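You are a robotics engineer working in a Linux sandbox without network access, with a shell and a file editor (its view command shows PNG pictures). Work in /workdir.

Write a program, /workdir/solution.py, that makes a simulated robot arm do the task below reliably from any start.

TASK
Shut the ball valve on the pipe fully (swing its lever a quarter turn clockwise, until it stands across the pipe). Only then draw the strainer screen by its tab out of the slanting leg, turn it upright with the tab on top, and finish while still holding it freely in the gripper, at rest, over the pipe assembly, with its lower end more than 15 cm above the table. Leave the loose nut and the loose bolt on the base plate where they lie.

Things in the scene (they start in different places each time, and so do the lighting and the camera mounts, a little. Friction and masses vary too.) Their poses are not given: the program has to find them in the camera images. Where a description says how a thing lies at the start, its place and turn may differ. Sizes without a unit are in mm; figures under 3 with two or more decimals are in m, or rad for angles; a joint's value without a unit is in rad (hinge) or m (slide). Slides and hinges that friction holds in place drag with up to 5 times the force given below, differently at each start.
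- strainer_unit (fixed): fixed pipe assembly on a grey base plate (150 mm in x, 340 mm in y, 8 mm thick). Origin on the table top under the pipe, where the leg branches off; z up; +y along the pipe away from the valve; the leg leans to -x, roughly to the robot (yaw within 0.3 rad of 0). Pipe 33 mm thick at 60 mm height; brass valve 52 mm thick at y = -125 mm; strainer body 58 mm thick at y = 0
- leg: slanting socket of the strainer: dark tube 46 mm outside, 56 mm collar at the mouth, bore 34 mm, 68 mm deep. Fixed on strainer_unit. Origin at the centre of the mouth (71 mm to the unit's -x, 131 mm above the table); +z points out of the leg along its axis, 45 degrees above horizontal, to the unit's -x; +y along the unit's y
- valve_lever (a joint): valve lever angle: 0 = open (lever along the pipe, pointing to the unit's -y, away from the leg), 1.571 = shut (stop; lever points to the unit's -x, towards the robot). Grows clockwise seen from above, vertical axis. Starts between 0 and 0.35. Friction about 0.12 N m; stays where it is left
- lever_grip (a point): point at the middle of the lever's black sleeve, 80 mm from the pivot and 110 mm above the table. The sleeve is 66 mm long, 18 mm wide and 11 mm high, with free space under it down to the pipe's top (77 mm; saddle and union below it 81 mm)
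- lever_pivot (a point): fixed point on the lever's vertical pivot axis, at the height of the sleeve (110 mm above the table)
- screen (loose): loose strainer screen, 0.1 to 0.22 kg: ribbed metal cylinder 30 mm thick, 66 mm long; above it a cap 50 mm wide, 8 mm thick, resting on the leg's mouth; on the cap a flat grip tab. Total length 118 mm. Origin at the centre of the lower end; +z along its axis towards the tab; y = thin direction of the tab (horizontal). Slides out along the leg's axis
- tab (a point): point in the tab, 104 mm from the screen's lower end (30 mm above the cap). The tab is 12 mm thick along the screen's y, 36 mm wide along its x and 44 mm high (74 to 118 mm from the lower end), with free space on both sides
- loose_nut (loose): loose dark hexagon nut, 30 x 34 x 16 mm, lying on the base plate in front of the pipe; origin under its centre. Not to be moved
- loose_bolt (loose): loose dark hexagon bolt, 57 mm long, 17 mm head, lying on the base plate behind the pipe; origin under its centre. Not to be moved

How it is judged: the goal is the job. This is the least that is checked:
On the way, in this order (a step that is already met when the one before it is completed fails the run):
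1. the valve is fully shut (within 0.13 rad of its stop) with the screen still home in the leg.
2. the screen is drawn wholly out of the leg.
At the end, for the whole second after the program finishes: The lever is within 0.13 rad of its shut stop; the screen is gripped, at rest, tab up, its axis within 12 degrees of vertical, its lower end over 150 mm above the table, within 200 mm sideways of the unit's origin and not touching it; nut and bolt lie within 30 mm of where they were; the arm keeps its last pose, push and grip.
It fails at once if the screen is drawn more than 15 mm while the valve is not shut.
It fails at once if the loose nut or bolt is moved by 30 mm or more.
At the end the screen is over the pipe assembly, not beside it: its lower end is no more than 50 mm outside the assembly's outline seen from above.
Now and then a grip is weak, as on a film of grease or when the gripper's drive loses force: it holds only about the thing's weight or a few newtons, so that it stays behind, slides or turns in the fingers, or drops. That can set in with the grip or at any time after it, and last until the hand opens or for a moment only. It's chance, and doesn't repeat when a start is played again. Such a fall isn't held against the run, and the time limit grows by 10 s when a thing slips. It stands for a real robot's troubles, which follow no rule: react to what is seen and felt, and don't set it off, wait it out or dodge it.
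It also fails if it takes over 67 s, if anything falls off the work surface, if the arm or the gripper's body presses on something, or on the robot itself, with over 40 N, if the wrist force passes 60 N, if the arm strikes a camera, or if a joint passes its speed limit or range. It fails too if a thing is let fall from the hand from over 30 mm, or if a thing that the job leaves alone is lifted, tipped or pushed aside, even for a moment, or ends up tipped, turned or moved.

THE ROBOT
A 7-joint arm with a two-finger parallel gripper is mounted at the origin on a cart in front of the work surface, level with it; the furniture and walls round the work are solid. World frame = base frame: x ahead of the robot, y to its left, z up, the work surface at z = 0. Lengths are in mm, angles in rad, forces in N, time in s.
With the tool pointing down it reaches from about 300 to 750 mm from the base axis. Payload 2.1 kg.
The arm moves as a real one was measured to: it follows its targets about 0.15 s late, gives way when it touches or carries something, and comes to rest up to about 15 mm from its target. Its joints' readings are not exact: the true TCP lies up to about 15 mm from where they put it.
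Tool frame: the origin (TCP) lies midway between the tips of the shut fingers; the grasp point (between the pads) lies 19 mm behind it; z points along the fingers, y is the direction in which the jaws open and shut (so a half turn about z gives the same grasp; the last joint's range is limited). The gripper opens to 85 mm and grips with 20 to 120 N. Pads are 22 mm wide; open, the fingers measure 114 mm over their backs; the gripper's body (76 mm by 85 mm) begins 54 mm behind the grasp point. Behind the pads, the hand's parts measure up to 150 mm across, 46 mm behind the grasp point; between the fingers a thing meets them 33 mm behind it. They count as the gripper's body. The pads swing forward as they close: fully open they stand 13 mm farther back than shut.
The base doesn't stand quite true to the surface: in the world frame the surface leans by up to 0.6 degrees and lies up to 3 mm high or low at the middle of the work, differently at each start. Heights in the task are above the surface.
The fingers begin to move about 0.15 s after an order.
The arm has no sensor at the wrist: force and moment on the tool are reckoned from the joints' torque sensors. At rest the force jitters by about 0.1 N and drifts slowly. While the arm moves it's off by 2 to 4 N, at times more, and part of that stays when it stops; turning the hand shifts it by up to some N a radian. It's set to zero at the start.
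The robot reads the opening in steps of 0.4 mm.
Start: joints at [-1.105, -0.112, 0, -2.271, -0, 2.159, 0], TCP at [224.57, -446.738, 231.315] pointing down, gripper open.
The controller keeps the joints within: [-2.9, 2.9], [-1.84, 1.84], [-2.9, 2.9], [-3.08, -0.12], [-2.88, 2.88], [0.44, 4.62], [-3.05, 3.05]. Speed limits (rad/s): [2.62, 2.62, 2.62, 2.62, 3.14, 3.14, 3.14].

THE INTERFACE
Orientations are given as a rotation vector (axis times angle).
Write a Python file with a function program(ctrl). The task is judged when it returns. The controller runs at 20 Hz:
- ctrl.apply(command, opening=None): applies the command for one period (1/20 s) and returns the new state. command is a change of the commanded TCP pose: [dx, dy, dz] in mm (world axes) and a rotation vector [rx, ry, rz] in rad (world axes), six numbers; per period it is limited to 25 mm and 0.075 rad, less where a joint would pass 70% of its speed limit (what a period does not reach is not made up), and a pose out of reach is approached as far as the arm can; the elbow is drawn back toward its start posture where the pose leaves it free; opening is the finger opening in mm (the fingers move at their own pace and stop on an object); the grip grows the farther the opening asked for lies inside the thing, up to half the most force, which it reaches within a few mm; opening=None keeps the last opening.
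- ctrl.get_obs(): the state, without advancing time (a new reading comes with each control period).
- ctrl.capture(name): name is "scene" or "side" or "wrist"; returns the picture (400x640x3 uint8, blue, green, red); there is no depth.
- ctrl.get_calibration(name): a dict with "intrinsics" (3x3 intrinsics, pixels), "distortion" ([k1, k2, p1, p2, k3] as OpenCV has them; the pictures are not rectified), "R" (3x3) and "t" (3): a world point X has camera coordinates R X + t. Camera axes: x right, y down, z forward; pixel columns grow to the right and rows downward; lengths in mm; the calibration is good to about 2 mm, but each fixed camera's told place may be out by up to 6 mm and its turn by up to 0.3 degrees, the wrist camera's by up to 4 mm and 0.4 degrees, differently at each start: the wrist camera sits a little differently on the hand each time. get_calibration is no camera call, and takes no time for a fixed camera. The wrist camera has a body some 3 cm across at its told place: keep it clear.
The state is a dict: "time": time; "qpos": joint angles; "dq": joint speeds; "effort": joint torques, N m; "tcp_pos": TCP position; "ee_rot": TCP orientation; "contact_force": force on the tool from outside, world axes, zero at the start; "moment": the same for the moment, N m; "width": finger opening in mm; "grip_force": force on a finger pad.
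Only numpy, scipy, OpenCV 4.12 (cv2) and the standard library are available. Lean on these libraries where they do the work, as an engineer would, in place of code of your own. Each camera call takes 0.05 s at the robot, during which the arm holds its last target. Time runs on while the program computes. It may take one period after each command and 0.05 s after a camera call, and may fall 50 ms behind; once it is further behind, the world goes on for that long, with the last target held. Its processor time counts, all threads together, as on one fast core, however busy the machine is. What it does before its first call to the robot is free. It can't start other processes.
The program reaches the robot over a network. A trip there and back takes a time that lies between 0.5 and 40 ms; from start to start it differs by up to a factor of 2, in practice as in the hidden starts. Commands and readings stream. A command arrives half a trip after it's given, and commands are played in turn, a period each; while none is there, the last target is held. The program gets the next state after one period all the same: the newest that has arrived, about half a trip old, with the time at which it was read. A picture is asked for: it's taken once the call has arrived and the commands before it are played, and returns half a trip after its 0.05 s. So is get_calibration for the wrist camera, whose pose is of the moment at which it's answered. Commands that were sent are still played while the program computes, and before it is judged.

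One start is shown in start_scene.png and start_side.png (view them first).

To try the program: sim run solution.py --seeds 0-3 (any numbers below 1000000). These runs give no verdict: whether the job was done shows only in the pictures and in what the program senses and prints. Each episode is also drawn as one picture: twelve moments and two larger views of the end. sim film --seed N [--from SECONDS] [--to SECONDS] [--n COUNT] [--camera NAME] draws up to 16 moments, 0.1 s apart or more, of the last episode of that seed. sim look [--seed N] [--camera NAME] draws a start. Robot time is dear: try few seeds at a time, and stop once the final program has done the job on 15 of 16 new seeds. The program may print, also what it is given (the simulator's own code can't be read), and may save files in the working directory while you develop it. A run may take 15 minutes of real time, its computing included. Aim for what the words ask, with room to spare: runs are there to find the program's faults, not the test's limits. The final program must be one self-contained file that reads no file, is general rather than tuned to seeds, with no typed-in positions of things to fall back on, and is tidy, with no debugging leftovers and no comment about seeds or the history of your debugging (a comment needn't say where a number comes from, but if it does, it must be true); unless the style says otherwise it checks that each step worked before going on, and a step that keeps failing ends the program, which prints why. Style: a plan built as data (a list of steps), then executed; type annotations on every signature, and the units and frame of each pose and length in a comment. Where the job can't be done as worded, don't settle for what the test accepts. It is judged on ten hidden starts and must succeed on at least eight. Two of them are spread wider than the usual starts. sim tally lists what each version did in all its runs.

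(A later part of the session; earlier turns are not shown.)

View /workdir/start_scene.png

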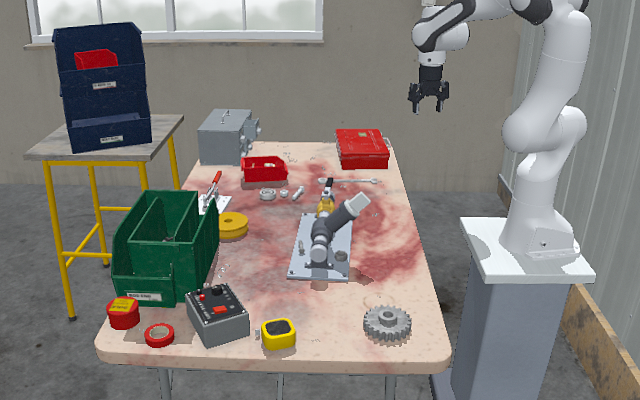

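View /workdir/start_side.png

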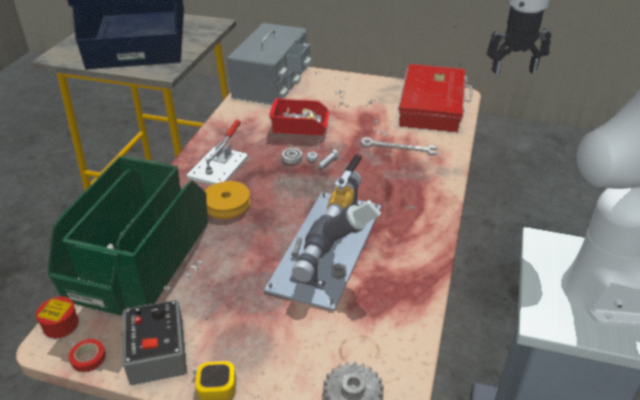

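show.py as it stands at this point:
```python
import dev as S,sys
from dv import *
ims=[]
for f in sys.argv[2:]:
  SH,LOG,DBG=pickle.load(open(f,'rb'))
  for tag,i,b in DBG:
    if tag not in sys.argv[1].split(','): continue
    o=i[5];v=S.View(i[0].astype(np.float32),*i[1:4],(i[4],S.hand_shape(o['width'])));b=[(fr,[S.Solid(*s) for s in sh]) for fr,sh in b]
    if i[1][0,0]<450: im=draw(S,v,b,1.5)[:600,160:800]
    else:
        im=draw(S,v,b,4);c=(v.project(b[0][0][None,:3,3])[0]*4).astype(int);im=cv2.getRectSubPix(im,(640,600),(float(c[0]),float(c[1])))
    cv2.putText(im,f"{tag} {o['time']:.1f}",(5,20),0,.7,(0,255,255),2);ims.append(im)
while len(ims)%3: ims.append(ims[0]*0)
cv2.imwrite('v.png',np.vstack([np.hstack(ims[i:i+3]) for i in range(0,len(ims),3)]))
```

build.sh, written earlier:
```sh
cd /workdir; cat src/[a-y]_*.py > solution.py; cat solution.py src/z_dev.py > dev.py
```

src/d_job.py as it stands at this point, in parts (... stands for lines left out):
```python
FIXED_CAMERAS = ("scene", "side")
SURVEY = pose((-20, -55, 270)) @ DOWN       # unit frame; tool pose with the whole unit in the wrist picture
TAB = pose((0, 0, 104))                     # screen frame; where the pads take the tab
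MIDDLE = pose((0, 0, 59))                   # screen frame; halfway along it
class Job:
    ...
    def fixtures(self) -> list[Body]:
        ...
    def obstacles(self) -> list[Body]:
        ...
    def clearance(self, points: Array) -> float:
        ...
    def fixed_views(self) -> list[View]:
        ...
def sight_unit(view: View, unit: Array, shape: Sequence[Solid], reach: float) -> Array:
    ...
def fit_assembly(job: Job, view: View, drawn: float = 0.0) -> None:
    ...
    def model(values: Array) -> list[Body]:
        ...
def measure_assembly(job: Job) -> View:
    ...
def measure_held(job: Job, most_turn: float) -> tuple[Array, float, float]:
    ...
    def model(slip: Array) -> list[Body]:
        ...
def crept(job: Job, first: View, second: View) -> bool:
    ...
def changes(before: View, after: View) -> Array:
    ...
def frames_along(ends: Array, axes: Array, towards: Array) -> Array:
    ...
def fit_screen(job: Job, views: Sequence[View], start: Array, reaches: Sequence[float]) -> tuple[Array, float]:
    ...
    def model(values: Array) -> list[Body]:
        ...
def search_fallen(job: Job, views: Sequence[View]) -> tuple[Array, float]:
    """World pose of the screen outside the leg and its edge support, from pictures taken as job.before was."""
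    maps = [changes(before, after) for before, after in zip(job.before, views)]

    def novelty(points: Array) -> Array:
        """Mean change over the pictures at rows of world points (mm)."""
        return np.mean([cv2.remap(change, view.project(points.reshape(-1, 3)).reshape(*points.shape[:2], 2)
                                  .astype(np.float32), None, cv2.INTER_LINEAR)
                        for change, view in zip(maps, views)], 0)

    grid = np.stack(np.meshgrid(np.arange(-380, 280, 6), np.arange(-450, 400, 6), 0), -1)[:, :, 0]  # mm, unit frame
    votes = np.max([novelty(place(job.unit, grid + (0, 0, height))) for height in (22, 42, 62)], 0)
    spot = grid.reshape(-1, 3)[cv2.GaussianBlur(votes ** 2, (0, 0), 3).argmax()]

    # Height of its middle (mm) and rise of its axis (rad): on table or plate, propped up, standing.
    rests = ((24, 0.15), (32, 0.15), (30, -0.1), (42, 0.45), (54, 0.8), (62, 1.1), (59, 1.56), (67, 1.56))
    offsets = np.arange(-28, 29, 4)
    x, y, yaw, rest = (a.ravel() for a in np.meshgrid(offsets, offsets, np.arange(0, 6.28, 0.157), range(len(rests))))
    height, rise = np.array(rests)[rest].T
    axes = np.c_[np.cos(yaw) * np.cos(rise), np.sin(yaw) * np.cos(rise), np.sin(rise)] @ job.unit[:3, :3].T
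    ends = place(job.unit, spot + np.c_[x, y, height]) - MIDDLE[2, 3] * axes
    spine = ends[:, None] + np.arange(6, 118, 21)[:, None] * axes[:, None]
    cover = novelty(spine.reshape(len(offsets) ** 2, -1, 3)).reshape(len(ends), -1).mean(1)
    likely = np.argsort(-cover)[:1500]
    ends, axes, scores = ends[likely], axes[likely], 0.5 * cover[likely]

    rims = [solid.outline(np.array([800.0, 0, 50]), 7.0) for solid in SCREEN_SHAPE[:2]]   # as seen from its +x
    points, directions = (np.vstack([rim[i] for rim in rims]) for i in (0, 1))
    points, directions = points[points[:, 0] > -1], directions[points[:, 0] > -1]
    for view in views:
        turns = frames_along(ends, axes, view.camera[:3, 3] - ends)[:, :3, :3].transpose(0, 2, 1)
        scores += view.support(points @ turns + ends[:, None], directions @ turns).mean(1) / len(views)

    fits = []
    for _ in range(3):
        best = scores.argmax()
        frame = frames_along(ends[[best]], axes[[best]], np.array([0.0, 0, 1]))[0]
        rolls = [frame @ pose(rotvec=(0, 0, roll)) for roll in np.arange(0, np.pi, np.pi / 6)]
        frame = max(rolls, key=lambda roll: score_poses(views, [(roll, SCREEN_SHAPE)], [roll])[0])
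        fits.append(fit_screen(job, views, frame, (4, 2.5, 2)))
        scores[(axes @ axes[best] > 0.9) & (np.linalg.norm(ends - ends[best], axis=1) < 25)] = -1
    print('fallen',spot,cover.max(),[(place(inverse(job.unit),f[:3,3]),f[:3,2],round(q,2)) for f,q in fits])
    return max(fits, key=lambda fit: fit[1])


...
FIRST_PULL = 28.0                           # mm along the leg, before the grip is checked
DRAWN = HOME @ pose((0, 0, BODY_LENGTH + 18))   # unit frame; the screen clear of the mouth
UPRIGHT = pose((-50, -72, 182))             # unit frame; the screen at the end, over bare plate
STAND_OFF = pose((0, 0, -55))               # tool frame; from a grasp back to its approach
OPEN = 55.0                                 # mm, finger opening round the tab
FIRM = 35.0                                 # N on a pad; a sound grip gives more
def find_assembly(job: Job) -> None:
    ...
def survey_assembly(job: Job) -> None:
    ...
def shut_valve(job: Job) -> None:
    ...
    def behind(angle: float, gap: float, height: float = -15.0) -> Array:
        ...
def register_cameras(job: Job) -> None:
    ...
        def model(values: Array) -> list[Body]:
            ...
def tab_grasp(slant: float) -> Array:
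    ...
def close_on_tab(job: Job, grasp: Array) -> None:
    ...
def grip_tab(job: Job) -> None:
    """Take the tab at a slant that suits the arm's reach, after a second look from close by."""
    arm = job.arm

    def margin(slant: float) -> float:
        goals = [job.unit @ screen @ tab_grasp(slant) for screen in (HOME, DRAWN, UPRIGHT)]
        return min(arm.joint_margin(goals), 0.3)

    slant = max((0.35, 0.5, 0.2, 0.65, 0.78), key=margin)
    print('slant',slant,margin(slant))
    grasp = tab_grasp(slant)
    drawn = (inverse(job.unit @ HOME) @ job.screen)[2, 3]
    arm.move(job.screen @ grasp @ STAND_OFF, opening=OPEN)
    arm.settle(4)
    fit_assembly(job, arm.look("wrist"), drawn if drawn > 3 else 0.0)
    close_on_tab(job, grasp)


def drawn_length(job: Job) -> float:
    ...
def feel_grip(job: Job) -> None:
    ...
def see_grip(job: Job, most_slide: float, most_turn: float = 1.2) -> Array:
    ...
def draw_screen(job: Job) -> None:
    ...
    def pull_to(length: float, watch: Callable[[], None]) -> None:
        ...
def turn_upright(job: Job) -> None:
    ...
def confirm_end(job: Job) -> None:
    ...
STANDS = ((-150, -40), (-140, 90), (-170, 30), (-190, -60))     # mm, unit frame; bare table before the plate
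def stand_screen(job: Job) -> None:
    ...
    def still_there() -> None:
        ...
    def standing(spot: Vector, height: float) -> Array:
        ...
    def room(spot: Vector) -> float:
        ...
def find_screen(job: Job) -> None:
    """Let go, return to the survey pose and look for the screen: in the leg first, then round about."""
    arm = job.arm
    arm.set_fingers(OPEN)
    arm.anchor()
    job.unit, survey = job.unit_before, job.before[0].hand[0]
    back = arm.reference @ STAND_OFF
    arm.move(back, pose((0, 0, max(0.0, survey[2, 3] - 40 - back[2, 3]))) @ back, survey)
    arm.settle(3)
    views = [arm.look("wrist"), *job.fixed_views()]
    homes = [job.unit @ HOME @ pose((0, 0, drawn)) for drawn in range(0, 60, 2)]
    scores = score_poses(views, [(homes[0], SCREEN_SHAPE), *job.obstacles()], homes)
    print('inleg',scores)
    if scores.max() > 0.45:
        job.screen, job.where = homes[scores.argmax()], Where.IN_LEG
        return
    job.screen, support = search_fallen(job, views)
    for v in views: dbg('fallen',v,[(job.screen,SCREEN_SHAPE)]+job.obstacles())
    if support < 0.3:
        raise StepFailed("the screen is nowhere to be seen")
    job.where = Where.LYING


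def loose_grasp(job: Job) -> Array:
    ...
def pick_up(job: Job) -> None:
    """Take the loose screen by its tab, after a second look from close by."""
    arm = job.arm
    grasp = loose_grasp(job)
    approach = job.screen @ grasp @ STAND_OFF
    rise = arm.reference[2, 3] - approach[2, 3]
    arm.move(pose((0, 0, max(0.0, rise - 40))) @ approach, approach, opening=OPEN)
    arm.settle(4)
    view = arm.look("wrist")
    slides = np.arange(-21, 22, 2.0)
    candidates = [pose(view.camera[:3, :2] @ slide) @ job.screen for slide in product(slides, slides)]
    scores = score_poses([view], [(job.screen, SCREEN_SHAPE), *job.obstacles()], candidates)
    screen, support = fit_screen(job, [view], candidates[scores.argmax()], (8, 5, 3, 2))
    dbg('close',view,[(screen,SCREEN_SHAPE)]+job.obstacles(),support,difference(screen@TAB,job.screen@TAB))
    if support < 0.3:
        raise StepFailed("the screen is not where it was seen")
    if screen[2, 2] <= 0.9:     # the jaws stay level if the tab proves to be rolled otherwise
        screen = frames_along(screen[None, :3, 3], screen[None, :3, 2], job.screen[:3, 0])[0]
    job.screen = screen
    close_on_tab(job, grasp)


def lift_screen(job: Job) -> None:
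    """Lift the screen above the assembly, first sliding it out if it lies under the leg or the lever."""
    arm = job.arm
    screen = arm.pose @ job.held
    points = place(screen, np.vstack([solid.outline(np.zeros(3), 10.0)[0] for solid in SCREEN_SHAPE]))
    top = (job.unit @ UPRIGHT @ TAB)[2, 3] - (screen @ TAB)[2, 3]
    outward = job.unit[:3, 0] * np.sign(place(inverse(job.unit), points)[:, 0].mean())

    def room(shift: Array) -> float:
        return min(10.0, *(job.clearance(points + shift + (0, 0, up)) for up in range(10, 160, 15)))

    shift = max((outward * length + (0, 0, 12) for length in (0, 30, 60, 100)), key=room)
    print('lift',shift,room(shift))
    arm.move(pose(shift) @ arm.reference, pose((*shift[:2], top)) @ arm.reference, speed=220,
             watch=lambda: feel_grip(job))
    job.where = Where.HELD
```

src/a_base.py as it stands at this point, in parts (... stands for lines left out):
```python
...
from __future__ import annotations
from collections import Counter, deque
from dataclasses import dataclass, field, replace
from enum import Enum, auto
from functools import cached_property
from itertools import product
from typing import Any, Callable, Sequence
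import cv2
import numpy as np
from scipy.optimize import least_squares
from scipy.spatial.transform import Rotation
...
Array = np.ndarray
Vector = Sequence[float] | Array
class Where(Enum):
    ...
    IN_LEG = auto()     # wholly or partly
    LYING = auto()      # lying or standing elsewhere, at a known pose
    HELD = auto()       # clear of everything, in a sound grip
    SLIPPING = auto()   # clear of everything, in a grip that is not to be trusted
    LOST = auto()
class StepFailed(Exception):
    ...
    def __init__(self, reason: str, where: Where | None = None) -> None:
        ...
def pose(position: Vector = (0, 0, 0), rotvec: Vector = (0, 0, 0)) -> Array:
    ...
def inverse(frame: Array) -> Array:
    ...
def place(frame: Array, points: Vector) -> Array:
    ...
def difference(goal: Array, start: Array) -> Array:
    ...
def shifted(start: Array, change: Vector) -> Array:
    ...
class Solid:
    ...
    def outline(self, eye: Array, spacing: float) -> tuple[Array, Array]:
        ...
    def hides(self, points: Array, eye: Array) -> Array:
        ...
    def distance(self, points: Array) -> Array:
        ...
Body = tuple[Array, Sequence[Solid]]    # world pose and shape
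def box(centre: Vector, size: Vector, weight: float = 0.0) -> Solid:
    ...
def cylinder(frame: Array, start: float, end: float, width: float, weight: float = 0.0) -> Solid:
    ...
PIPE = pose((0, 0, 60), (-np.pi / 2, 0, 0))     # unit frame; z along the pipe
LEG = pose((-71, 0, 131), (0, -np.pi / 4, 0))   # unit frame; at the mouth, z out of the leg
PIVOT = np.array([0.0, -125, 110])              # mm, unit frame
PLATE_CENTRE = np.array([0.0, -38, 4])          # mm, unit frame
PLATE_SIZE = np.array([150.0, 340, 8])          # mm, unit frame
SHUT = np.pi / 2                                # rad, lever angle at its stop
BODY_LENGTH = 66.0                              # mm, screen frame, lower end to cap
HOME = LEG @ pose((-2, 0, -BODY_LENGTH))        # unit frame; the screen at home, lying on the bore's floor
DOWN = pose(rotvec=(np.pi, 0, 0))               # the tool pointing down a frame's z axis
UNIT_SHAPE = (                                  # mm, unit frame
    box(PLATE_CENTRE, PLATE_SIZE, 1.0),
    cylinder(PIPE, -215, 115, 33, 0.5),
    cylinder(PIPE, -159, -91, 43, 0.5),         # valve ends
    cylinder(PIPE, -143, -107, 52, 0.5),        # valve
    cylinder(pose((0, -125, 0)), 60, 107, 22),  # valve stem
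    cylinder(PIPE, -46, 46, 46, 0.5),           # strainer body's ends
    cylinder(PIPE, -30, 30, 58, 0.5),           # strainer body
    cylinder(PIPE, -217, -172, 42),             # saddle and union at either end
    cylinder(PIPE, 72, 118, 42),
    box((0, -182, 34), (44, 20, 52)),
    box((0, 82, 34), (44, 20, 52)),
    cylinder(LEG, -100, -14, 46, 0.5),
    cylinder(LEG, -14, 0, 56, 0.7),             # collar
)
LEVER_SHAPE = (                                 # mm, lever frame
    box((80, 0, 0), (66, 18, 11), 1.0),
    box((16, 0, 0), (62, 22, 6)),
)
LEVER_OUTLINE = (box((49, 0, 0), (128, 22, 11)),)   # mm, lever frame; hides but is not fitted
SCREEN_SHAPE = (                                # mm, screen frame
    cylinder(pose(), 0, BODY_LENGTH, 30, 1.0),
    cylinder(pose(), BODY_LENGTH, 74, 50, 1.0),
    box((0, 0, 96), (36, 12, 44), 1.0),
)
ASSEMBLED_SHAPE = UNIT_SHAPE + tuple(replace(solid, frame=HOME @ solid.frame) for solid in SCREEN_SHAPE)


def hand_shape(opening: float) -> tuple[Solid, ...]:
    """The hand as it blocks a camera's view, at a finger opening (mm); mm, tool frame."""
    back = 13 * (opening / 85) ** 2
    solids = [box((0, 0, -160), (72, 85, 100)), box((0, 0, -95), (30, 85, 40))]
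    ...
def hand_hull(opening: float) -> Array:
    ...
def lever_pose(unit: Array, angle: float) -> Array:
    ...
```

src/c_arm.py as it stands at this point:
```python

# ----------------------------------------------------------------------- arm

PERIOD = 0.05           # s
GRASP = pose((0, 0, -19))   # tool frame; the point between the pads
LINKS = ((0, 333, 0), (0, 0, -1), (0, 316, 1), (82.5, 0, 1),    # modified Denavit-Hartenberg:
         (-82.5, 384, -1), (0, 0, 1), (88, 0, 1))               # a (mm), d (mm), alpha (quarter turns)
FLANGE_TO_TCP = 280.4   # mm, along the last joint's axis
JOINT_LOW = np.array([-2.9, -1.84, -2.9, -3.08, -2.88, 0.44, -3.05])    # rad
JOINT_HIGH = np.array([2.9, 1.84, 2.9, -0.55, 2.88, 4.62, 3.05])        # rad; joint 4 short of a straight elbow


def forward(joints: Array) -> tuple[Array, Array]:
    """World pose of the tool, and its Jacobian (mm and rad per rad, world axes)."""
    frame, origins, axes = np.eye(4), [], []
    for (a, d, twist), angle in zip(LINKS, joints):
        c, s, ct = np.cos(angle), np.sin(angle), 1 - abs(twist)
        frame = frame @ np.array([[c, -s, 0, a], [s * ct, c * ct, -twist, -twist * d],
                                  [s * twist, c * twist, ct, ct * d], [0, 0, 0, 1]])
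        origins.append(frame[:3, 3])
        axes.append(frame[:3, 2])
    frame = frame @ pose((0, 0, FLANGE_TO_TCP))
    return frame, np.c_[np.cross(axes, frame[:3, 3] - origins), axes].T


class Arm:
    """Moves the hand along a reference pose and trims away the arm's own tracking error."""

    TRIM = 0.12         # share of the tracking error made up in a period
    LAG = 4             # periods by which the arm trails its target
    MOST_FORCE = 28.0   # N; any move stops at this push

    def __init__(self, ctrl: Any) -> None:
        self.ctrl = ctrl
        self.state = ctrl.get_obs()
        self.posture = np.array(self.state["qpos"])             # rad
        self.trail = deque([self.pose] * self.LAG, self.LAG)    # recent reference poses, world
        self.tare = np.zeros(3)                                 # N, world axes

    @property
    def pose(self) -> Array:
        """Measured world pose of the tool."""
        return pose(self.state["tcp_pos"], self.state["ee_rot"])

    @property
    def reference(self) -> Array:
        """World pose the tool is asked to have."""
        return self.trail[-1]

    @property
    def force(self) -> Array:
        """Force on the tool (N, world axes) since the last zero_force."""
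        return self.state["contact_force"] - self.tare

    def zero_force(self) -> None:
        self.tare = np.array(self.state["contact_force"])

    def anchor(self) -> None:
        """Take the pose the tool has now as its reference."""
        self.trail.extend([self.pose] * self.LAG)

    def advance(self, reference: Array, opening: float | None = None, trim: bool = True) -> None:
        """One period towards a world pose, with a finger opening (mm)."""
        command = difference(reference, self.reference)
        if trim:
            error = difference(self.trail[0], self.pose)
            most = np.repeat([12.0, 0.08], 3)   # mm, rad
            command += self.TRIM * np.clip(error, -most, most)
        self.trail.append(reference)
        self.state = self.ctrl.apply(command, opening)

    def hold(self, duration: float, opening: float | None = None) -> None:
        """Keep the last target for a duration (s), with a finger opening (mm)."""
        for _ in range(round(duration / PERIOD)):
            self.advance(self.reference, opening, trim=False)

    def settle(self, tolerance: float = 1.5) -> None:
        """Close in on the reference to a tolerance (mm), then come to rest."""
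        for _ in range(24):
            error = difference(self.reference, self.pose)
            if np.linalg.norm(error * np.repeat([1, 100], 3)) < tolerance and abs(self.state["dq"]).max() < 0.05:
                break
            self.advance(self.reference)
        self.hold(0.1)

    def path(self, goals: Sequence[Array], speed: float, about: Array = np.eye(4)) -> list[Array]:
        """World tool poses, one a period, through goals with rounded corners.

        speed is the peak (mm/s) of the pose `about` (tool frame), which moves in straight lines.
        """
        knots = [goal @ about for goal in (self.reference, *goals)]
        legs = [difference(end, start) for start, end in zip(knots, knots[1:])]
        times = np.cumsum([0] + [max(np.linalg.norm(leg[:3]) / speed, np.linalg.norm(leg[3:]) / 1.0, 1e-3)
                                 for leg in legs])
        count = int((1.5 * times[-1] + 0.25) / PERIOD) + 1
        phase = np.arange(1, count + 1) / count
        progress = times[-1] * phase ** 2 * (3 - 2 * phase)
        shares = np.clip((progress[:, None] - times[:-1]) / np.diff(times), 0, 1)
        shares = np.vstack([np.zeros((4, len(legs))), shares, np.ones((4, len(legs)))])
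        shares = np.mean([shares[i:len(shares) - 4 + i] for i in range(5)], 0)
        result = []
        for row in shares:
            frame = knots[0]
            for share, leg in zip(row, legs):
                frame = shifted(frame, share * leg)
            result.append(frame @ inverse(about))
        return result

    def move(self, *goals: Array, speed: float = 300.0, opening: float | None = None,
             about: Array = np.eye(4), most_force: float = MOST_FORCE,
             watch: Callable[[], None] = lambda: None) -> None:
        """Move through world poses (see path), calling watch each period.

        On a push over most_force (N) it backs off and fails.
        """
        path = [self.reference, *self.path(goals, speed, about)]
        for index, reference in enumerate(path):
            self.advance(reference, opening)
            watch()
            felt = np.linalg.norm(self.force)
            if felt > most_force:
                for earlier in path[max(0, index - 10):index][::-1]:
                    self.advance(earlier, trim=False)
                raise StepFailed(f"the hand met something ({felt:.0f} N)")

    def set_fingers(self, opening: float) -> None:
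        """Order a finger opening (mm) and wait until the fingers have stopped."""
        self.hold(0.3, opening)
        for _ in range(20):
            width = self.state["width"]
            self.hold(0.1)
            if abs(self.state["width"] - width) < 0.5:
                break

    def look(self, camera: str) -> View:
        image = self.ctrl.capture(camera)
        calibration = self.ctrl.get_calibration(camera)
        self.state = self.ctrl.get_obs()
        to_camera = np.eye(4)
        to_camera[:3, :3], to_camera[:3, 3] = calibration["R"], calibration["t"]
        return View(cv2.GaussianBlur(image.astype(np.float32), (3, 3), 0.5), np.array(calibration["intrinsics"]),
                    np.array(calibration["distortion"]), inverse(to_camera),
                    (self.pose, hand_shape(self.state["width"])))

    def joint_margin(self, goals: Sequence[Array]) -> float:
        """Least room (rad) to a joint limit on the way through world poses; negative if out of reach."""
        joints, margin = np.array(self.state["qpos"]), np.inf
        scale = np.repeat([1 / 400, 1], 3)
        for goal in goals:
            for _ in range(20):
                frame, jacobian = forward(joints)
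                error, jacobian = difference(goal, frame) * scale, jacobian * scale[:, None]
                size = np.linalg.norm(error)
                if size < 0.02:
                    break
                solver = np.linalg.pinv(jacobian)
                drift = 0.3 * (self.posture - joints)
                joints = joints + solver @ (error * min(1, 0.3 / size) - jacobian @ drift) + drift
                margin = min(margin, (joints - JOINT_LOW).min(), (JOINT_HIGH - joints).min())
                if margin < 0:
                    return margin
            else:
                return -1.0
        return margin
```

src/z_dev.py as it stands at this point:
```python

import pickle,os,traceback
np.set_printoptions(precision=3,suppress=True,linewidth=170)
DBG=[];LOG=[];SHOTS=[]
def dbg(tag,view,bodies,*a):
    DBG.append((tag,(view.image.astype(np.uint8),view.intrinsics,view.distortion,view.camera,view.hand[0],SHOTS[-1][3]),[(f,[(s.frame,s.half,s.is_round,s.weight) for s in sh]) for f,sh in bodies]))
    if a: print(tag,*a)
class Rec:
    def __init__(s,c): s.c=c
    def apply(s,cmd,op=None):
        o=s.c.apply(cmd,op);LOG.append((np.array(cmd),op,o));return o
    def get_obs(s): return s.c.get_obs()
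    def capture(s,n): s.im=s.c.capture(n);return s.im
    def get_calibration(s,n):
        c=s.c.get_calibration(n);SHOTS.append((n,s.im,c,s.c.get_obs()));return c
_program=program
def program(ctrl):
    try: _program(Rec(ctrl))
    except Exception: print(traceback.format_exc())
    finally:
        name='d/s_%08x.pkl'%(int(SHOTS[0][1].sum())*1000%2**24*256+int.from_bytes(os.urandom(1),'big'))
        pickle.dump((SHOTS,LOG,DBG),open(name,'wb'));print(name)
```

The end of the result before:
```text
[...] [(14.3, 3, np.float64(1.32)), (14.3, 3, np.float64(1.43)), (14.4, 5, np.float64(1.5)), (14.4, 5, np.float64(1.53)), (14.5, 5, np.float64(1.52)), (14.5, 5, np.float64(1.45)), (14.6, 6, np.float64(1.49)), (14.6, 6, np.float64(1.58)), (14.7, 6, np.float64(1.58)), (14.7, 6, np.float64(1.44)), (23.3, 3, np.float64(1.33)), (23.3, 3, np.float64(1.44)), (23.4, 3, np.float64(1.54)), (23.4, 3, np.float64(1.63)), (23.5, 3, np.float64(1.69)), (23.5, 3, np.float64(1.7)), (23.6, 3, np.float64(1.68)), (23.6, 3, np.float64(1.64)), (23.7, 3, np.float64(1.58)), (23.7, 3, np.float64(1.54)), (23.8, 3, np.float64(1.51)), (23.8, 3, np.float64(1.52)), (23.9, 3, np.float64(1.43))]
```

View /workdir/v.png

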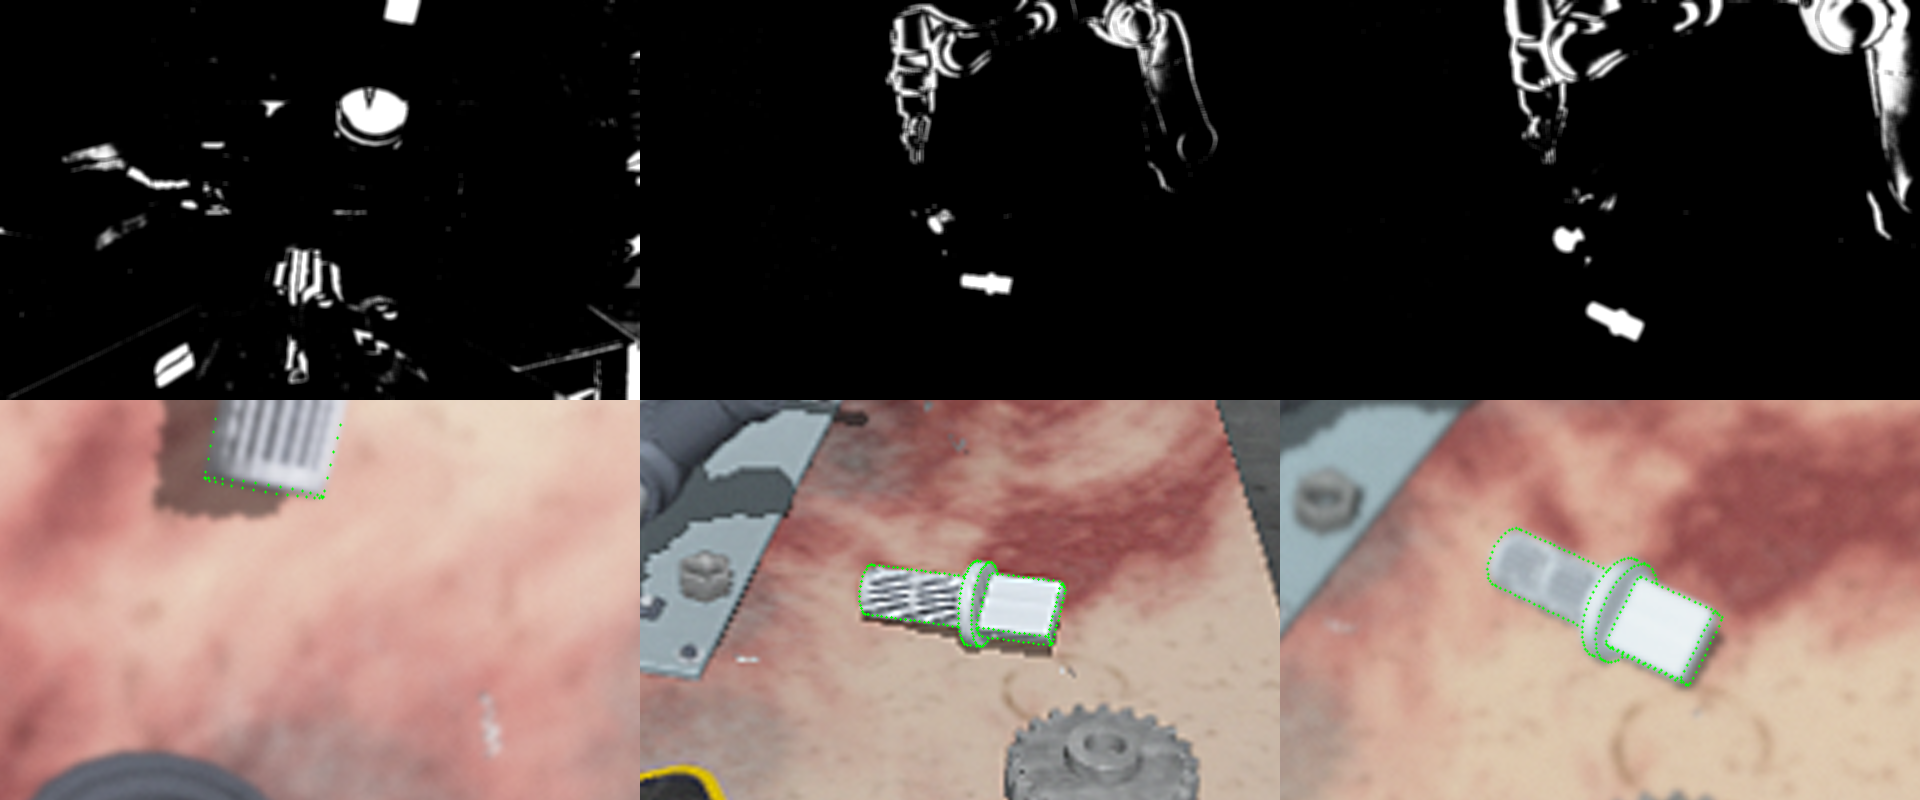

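```bash
cd /workdir; python3 - <<'E'
s=open('src/d_job.py').read()
s=s.replace('''    maps = [changes(before, after) for before, after in zip(job.before, views)]
''','''    maps = [changes(before, after) for before, after in zip(job.before, views)]
    vacated = place(job.unit @ HOME, SCREEN_HULL[SCREEN_HULL[:, 2] > BODY_LENGTH - 1])
    for change, view in zip(maps, views):
        cv2.fillConvexPoly(change, cv2.convexHull(view.project(vacated).round().astype(np.int32)), 0)
''')
s=s.replace("place(screen, np.vstack([solid.outline(np.zeros(3), 10.0)[0] for solid in SCREEN_SHAPE]))","place(screen, SCREEN_HULL)")
s=s.replace('''    if support < 0.3:
        raise StepFailed("the screen is nowhere''','''    if support < 0.36:
        raise StepFailed("the screen is nowhere''').replace("if scores.max() > 0.45:","if scores.max() > 0.42:")
s=s.replace('''    job.screen = screen
    close_on_tab(job, grasp)
''','''    job.screen = screen
    close_on_tab(job, grasp)
    edgewise = arm.state["width"] > 24      # the jaws have rolled the tab flat against them, or hold its edges
    job.held = frames_along(job.held[None, :3, 3], job.held[None, :3, 2], np.array([0.0, 1, 0]))[0] \\
        @ pose(rotvec=(0, 0, 0 if edgewise else np.pi / 2))
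''')
s=s.replace("arm.move(job.screen @ grasp @ STAND_OFF, opening=OPEN)","arm.move(job.screen @ grasp @ STAND_OFF, speed=220, opening=OPEN)")
open('src/d_job.py','w').write(s)
s=open('src/a_base.py').read()
s=s.replace("ASSEMBLED_SHAPE =","SCREEN_HULL = np.vstack([solid.outline(np.zeros(3), 10.0)[0] for solid in SCREEN_SHAPE])    # mm, screen frame\nASSEMBLED_SHAPE =")
open('src/a_base.py','w').write(s)
s=open('src/c_arm.py').read()
s=s.replace("np.linalg.norm(leg[3:]) / 1.0, 1e-3)","np.linalg.norm(leg[3:]) / self.TURN_RATE, 1e-3)").replace("    MOST_FORCE = 28.0","    TURN_RATE = 0.9     # rad/s at most\n    MOST_FORCE = 28.0")
open('src/c_arm.py','w').write(s)
s=open('src/z_dev.py').read()
s=s.replace('''        o=s.c.apply(cmd,op);''','''        if FAULT['at'] is not None:
            FAULT['at']-=1
            if FAULT['at']<0:
                op=30 if FAULT['at']>-8 else 0
                if op==0: FAULT['at']=None
        o=s.c.apply(cmd,op);''')
s=s.replace("_program=program",'''FAULT={'at':None};MODE=None
def inject(name,kind,n=0):
    i=[p.name for p in PLAN].index(name);st=PLAN[i];done=[]
    def act(job):
        if not done:
            done.append(1)
            if kind=='slip': raise StepFailed('injected',Where.SLIPPING)
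            FAULT['at']=n
        st.act(job)
    PLAN[i]=replace(st,act=act)
_program=program''')
open('src/z_dev.py','w').write(s)
E
sh build.sh; (cat dev.py; echo "inject('turn it upright','slip'); inject('draw the screen','open',4)") > f1.py; (cat dev.py; echo "inject('turn it upright','open',40)") > f2.py; sim run f1.py --seeds 4; sim run f2.py --seeds 5
```

```text
seed 4: ran (53.19 s, 1.4 s of it while the program computed)
  peaks (forces smoothed over 0.04 s; joint_speed as a share of its limit): {'wrist_N': 18.34, 'joint_speed': 0.48}
  printed:
    coarse [652.   152.     0.     0.     0.    -0.24] 0.6675627827644348
    find the assembly 0.15
    fit [ 0.009  1.494  1.837  0.006 -0.019  0.003  0.47   0.662 -0.23  -0.   ] [0.773 0.916 0.   ]
    lever 0.3600000000000001 0.7908579111099243 0.35043732549618084
    survey the assembly 4.0667
    push 1.8 15.5 [ -91.185 -143.02    97.301]
    fit [ 0.603 -0.97   1.824 -0.     0.002  0.002  0.315  0.81  -0.4   -0.012] [0.775 0.86  0.   ]
    lever 1.5800000000000003 0.7833114862442017 1.569207966584101
    shut the valve 13.6
    reg scene [0.851] [ -6.783 -11.887  -5.681]
    reg side [0.739] [ -3.747  -1.641 -11.107]
    register the cameras 14.1917
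    slant 0.35 0.3
    fit [-2.097 -0.275  1.007  0.003  0.009 -0.001 -0.828  0.144 -0.543  0.006] [0.626 0.863 0.   ]
    grip 20.325 11.219999999999999 61.00849986076355 [ 1.426  1.116 -1.15 ]
    grip the tab 20.325
    held 21.05 [-0.282 -0.209 -9.881 -0.   ] 0.68 0.75 29.919999999999998 0 [-1.683  0.219  0.227]
    21.8 s: 'draw the screen' failed: the grip has dropped to 0 N; the screen is put back
    inleg [0.632 0.599 0.561 0.51  0.453 0.419 0.386 0.351 0.324 0.298 0.285 0.277 0.271 0.251 0.254 0.256 0.249 0.242 0.245 0.252 0.235 0.23  0.243 0.245 0.236 0.23  0.239 0.235
     0.227 0.23 ]
    find the screen 25.6417
    slant 0.35 0.3
    fit [-2.84   0.491  2.408  0.     0.001  0.013  1.387  0.416 -2.015 -0.011] [0.77  0.904 0.   ]
    grip 31.775 11.219999999999999 59.63795721530914 [ 0.756 -0.472 -1.028]
    grip the tab 31.775
    held 32.95 [-0.405  0.663  0.721 -0.   ] 0.68 0.74 11.219999999999999 60 [-0.019 -1.498  0.805]
    held 34.3667 [ 0.981  0.636  2.634 -0.019] 0.69 0.8 11.219999999999999 60 [ 0.766 -0.737 -0.269]
    draw the screen 34.3667
    34.4 s: 'turn it upright' failed: injected
    held 34.9 [ 0.299 -0.095  2.223 -0.019] 0.69 0.79 11.219999999999999 60 [ 0.576 -0.703 -0.399]
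    stand (-150, -40) 1
    held 38.2667 [-0.337  3.638  0.791 -0.01 ] 0.59 0.83 11.219999999999999 60 [ 1.883 -2.372 -0.915]
    stood [-0.491  0.519  5.434] [-152.229  -37.935    0.73 ]
    stand the screen 41.85
    grasp 0.0 0.0 8.0
    close 0.6627538845945843 [ 5.119  2.085 -4.759 -0.02   0.005  0.004]
    grip 47.575 11.219999999999999 61.42938852310181 [-0.19  -0.284 -0.678]
    pick the screen up 47.575
    lift [ 0.  0. 12.] 10.0
    lift the screen 49.375
    turn it upright 51.325
    held 51.6167 [ 0.158  7.937  7.101 -0.022] 0.56 0.8 11.219999999999999 61 [ 2.257  0.038 -2.874]
    creep 34 0.047543715664428804
    done: the lever is at 1.57 rad, the screen leans 1 degrees, its lower end 191 mm above the table
    confirm the end 51.875
    d/s_d87f5053.pkl
seed 4 drawn, picture: /workdir/pics/film_10_4.png
1 run
seed 5: ran (59.28 s, 1.78 s of it while the program computed)
  peaks (forces smoothed over 0.04 s; joint_speed as a share of its limit): {'wrist_N': 23.11, 'joint_speed': 0.51}
  printed:
    coarse [552.   116.     0.     0.     0.    -0.12] 0.684729814529419
    find the assembly 0.15
    fit [ 0.824  1.978  1.13   0.017 -0.014  0.007 -0.04   1.106 -0.314 -0.003] [0.732 0.85  0.   ]
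    lever 0.16000000000000006 0.8087376356124878 0.15760735582261606
    survey the assembly 3.6833
    push 1.81 15.3 [ -89.843 -144.488   96.726]
    fit [-0.146 -0.512  0.025 -0.001  0.001 -0.    -0.146  1.292 -0.247 -0.008] [0.728 0.835 0.   ]
    lever 1.5800000000000003 0.752087414264679 1.5741848807447005
    shut the valve 12.3417
    reg scene [0.876] [0.021 7.42  3.751]
    reg side [0.805] [-6.911  7.441  0.265]
    register the cameras 12.9083
    slant 0.65 0.3
    fit [-1.953  0.137  1.636  0.004 -0.001  0.004 -0.054  0.118 -0.252  0.025] [0.868 0.829 0.   ]
    grip 18.6417 11.219999999999999 59.17493283748627 [0.669 0.206 0.09 ]
    grip the tab 18.6417
    held 19.1 [ 1.127 -3.544 -0.949 -0.   ] 0.65 0.73 11.968 5 [-0.165 -0.358  0.188]
    19.8 s: 'draw the screen' failed: the grip has dropped to 25 N; the screen is put back
    inleg [0.632 0.6   0.539 0.494 0.452 0.404 0.349 0.327 0.299 0.269 0.262 0.249 0.231 0.221 0.22  0.217 0.194 0.183 0.195 0.181 0.19  0.194 0.207 0.19  0.197 0.184 0.212 0.212
     0.226 0.221]
    find the screen 23.5167
    slant 0.65 0.3
    fit [-0.568  0.303  2.205  0.005  0.     0.004 -0.073  0.127 -0.194  0.032] [0.88  0.809 0.   ]
    grip 29.3417 11.219999999999999 58.38358283042908 [ 0.975 -0.054 -0.206]
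    grip the tab 29.3417
    held 30.5 [-0.076 -2.119 -2.048 -0.   ] 0.56 0.8 11.219999999999999 58 [ 1.849  0.427 -2.155]
    held 31.9 [ 0.893 -2.085 -1.198 -0.002] 0.61 0.84 11.219999999999999 58 [ 0.228 -1.053 -2.238]
    draw the screen 31.9
    turn it upright 35.2
    held 35.4667 [13.552 -0.44  -7.367  1.141] 0.41 0.51 0.0 0 [ 4.9   -0.719  0.752]
    35.5 s: 'confirm the end' failed: the fingers have shut on nothing
    inleg [0.273 0.267 0.29  0.295 0.285 0.279 0.276 0.269 0.258 0.258 0.264 0.242 0.233 0.24  0.248 0.243 0.226 0.247 0.237 0.226 0.218 0.211 0.193 0.176 0.188 0.184 0.187 0.195
     0.205 0.21 ]
    fallen [-140  -30    0] 0.94429207 [(array([-87.565, -48.097,  16.36 ]), array([-0.896,  0.422,  0.139]), 0.68), (array([-83.236, -38.961,  27.653]), array([-0.948,  0.319,  0.005]), 0.51), (array([-220.043,   -6.704,   37.428]), array([ 0.895, -0.412, -0.173]), 0.57)]
    find the screen 39.7417
    grasp -0.28382548313814704 1.0 8.0
    close 0.7295052928346247 [-0.27   8.882 -0.857  0.008 -0.005  0.009]
    grip 50.775 11.219999999999999 61.72587990760803 [ 0.301  0.163 -1.095]
    pick the screen up 50.775
    lift [-29.806   3.383  11.611] 10.0
    lift the screen 53.175
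    turn it upright 57.425
    held 57.6833 [-8.02   1.195  2.468  0.033] 0.66 0.86 11.219999999999999 62 [ 6.315 -1.765 -7.611]
    creep 35 0.03812407700895526
    done: the lever is at 1.57 rad, the screen leans 2 degrees, its lower end 185 mm above the table
    confirm the end 57.9167
    d/s_7b95c8b8.pkl
seed 5 drawn, picture: /workdir/pics/film_11_5.png
1 run
```

View /workdir/pics/film_11_5.png

```bash
cd /workdir; cat > lg.py <<'E'
import sys,pickle,numpy as np
np.set_printoptions(precision=1,suppress=True,linewidth=200)
SH,LOG,D=pickle.load(open(sys.argv[1],'rb'))
for c,op,o in LOG:
    if float(sys.argv[2])<o['time']<float(sys.argv[3]): print(round(o['time'],2),op,round(o['width'],1),round(o['grip_force'],1),o['tcp_pos'],o['contact_force'])
E
python3 lg.py d/s_7b95c8b8.pkl 18.2 20.3; python3 show.py fallen,close,held d/s_7b95c8b8.pkl
```

View /workdir/v.png

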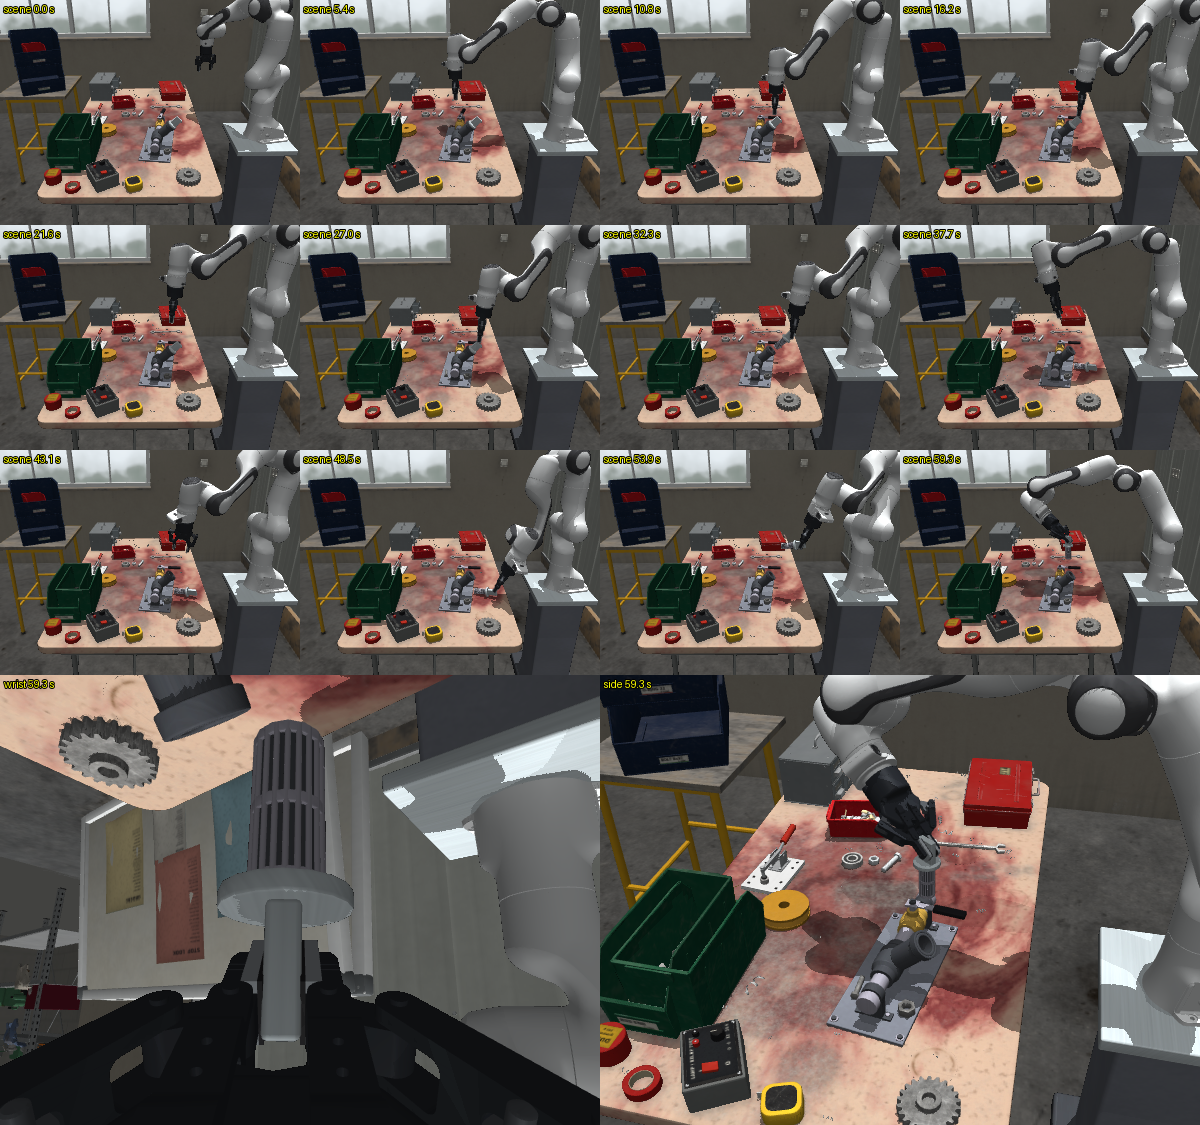

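```text
18.24 0 52.7 0.0 [458.9 122.1 140.4] [-2.2 -2.7 -1.6]
18.29 0 45.6 0.0 [458.9 122.1 140.4] [-2.2 -2.7 -1.5]
18.34 0 38.1 0.0 [458.9 122.1 140.4] [-2.  -2.8 -1.6]
18.39 None 30.7 0.0 [458.9 122.1 140.4] [-2.2 -2.8 -1.7]
18.44 None 22.8 0.0 [458.9 122.1 140.4] [-2.2 -2.6 -1.6]
18.49 None 15.3 0.0 [458.9 122.2 140.4] [-2.2 -2.6 -1.6]
18.54 None 11.2 59.2 [458.9 122.3 140.6] [-2.9 -2.7 -1.9]
18.59 None 11.2 59.1 [458.6 122.3 140.6] [-0.9 -2.5 -1.9]
18.64 None 11.2 59.2 [458.6 122.2 140.6] [-1.1 -2.4 -1.5]
18.69 None 11.2 59.2 [458.7 122.1 140.6] [-1.5 -2.4 -2. ]
18.74 None 11.2 59.1 [458.7 122.  140.6] [-1.7 -2.4 -2. ]
18.79 None 11.6 24.9 [458.7 122.  140.6] [-1.4 -2.7 -2.2]
18.84 None 12.0 6.8 [458.6 122.  140.6] [-1.9 -2.7 -1.5]
18.89 None 12.0 5.4 [458.6 122.  140.6] [-2.  -2.8 -1.5]
18.94 None 12.0 5.3 [458.6 122.  140.6] [-1.8 -2.8 -1.5]
19.15 None 12.0 5.2 [458.6 122.  140.6] [-2.  -2.8 -1.5]
19.2 None 12.0 5.2 [458.6 122.  140.6] [-2.1 -2.9 -1.3]
19.25 None 12.0 5.2 [458.6 122.  140.6] [-2.  -2.9 -1.5]
19.3 None 12.0 5.2 [458.6 122.  140.6] [-2.  -2.8 -1.4]
19.35 None 12.0 5.2 [458.6 122.  140.6] [-1.7 -2.9 -1.4]
19.4 None 12.0 5.2 [458.6 122.  140.6] [-2.  -3.  -1.4]
19.45 None 12.0 5.2 [458.6 122.  140.6] [-1.9 -2.8 -1.3]
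19.5 None 12.0 5.2 [458.6 122.1 140.6] [-1.8 -3.2 -1.6]
19.55 None 12.0 5.2 [458.5 122.1 140.7] [-1.5 -3.3 -1.4]
19.6 None 12.0 5.2 [458.4 122.2 140.8] [-1.6 -3.2 -1.3]
19.65 None 12.0 5.2 [458.3 122.3 141. ] [-1.5 -3.1 -1.2]
19.7 None 12.0 5.1 [458.1 122.3 141.2] [-1.3 -3.1 -1.1]
19.75 None 12.0 5.1 [457.9 122.3 141.4] [-1.  -3.1 -0.5]
19.8 None 12.0 5.1 [457.7 122.4 141.7] [-1.  -2.9 -0.4]
19.85 55.0 12.0 5.1 [457.6 122.4 141.8] [-1.4 -3.1 -0.9]
19.9 55.0 12.0 5.0 [457.5 122.4 142. ] [-1.6 -3.1 -0.8]
19.95 55.0 12.0 5.0 [457.4 122.4 142.1] [-1.3 -3.3 -0.7]
20.0 55.0 14.2 0.0 [457.4 122.4 142.1] [-1.4 -2.8 -0.3]
20.05 55.0 21.7 0.0 [457.4 122.5 142.2] [-1.9 -2.9 -0.3]
20.1 55.0 28.8 0.0 [457.4 122.7 142.3] [-1.8 -2.7 -0.4]
20.15 None 36.3 0.0 [457.4 122.9 142.3] [-1.8 -2.5 -0.2]
20.2 None 43.8 0.0 [457.3 123.  142.4] [-1.9 -2.5 -0.1]
20.25 None 51.2 0.0 [457.3 123.  142.4] [-1.8 -2.7 -0.1]
```

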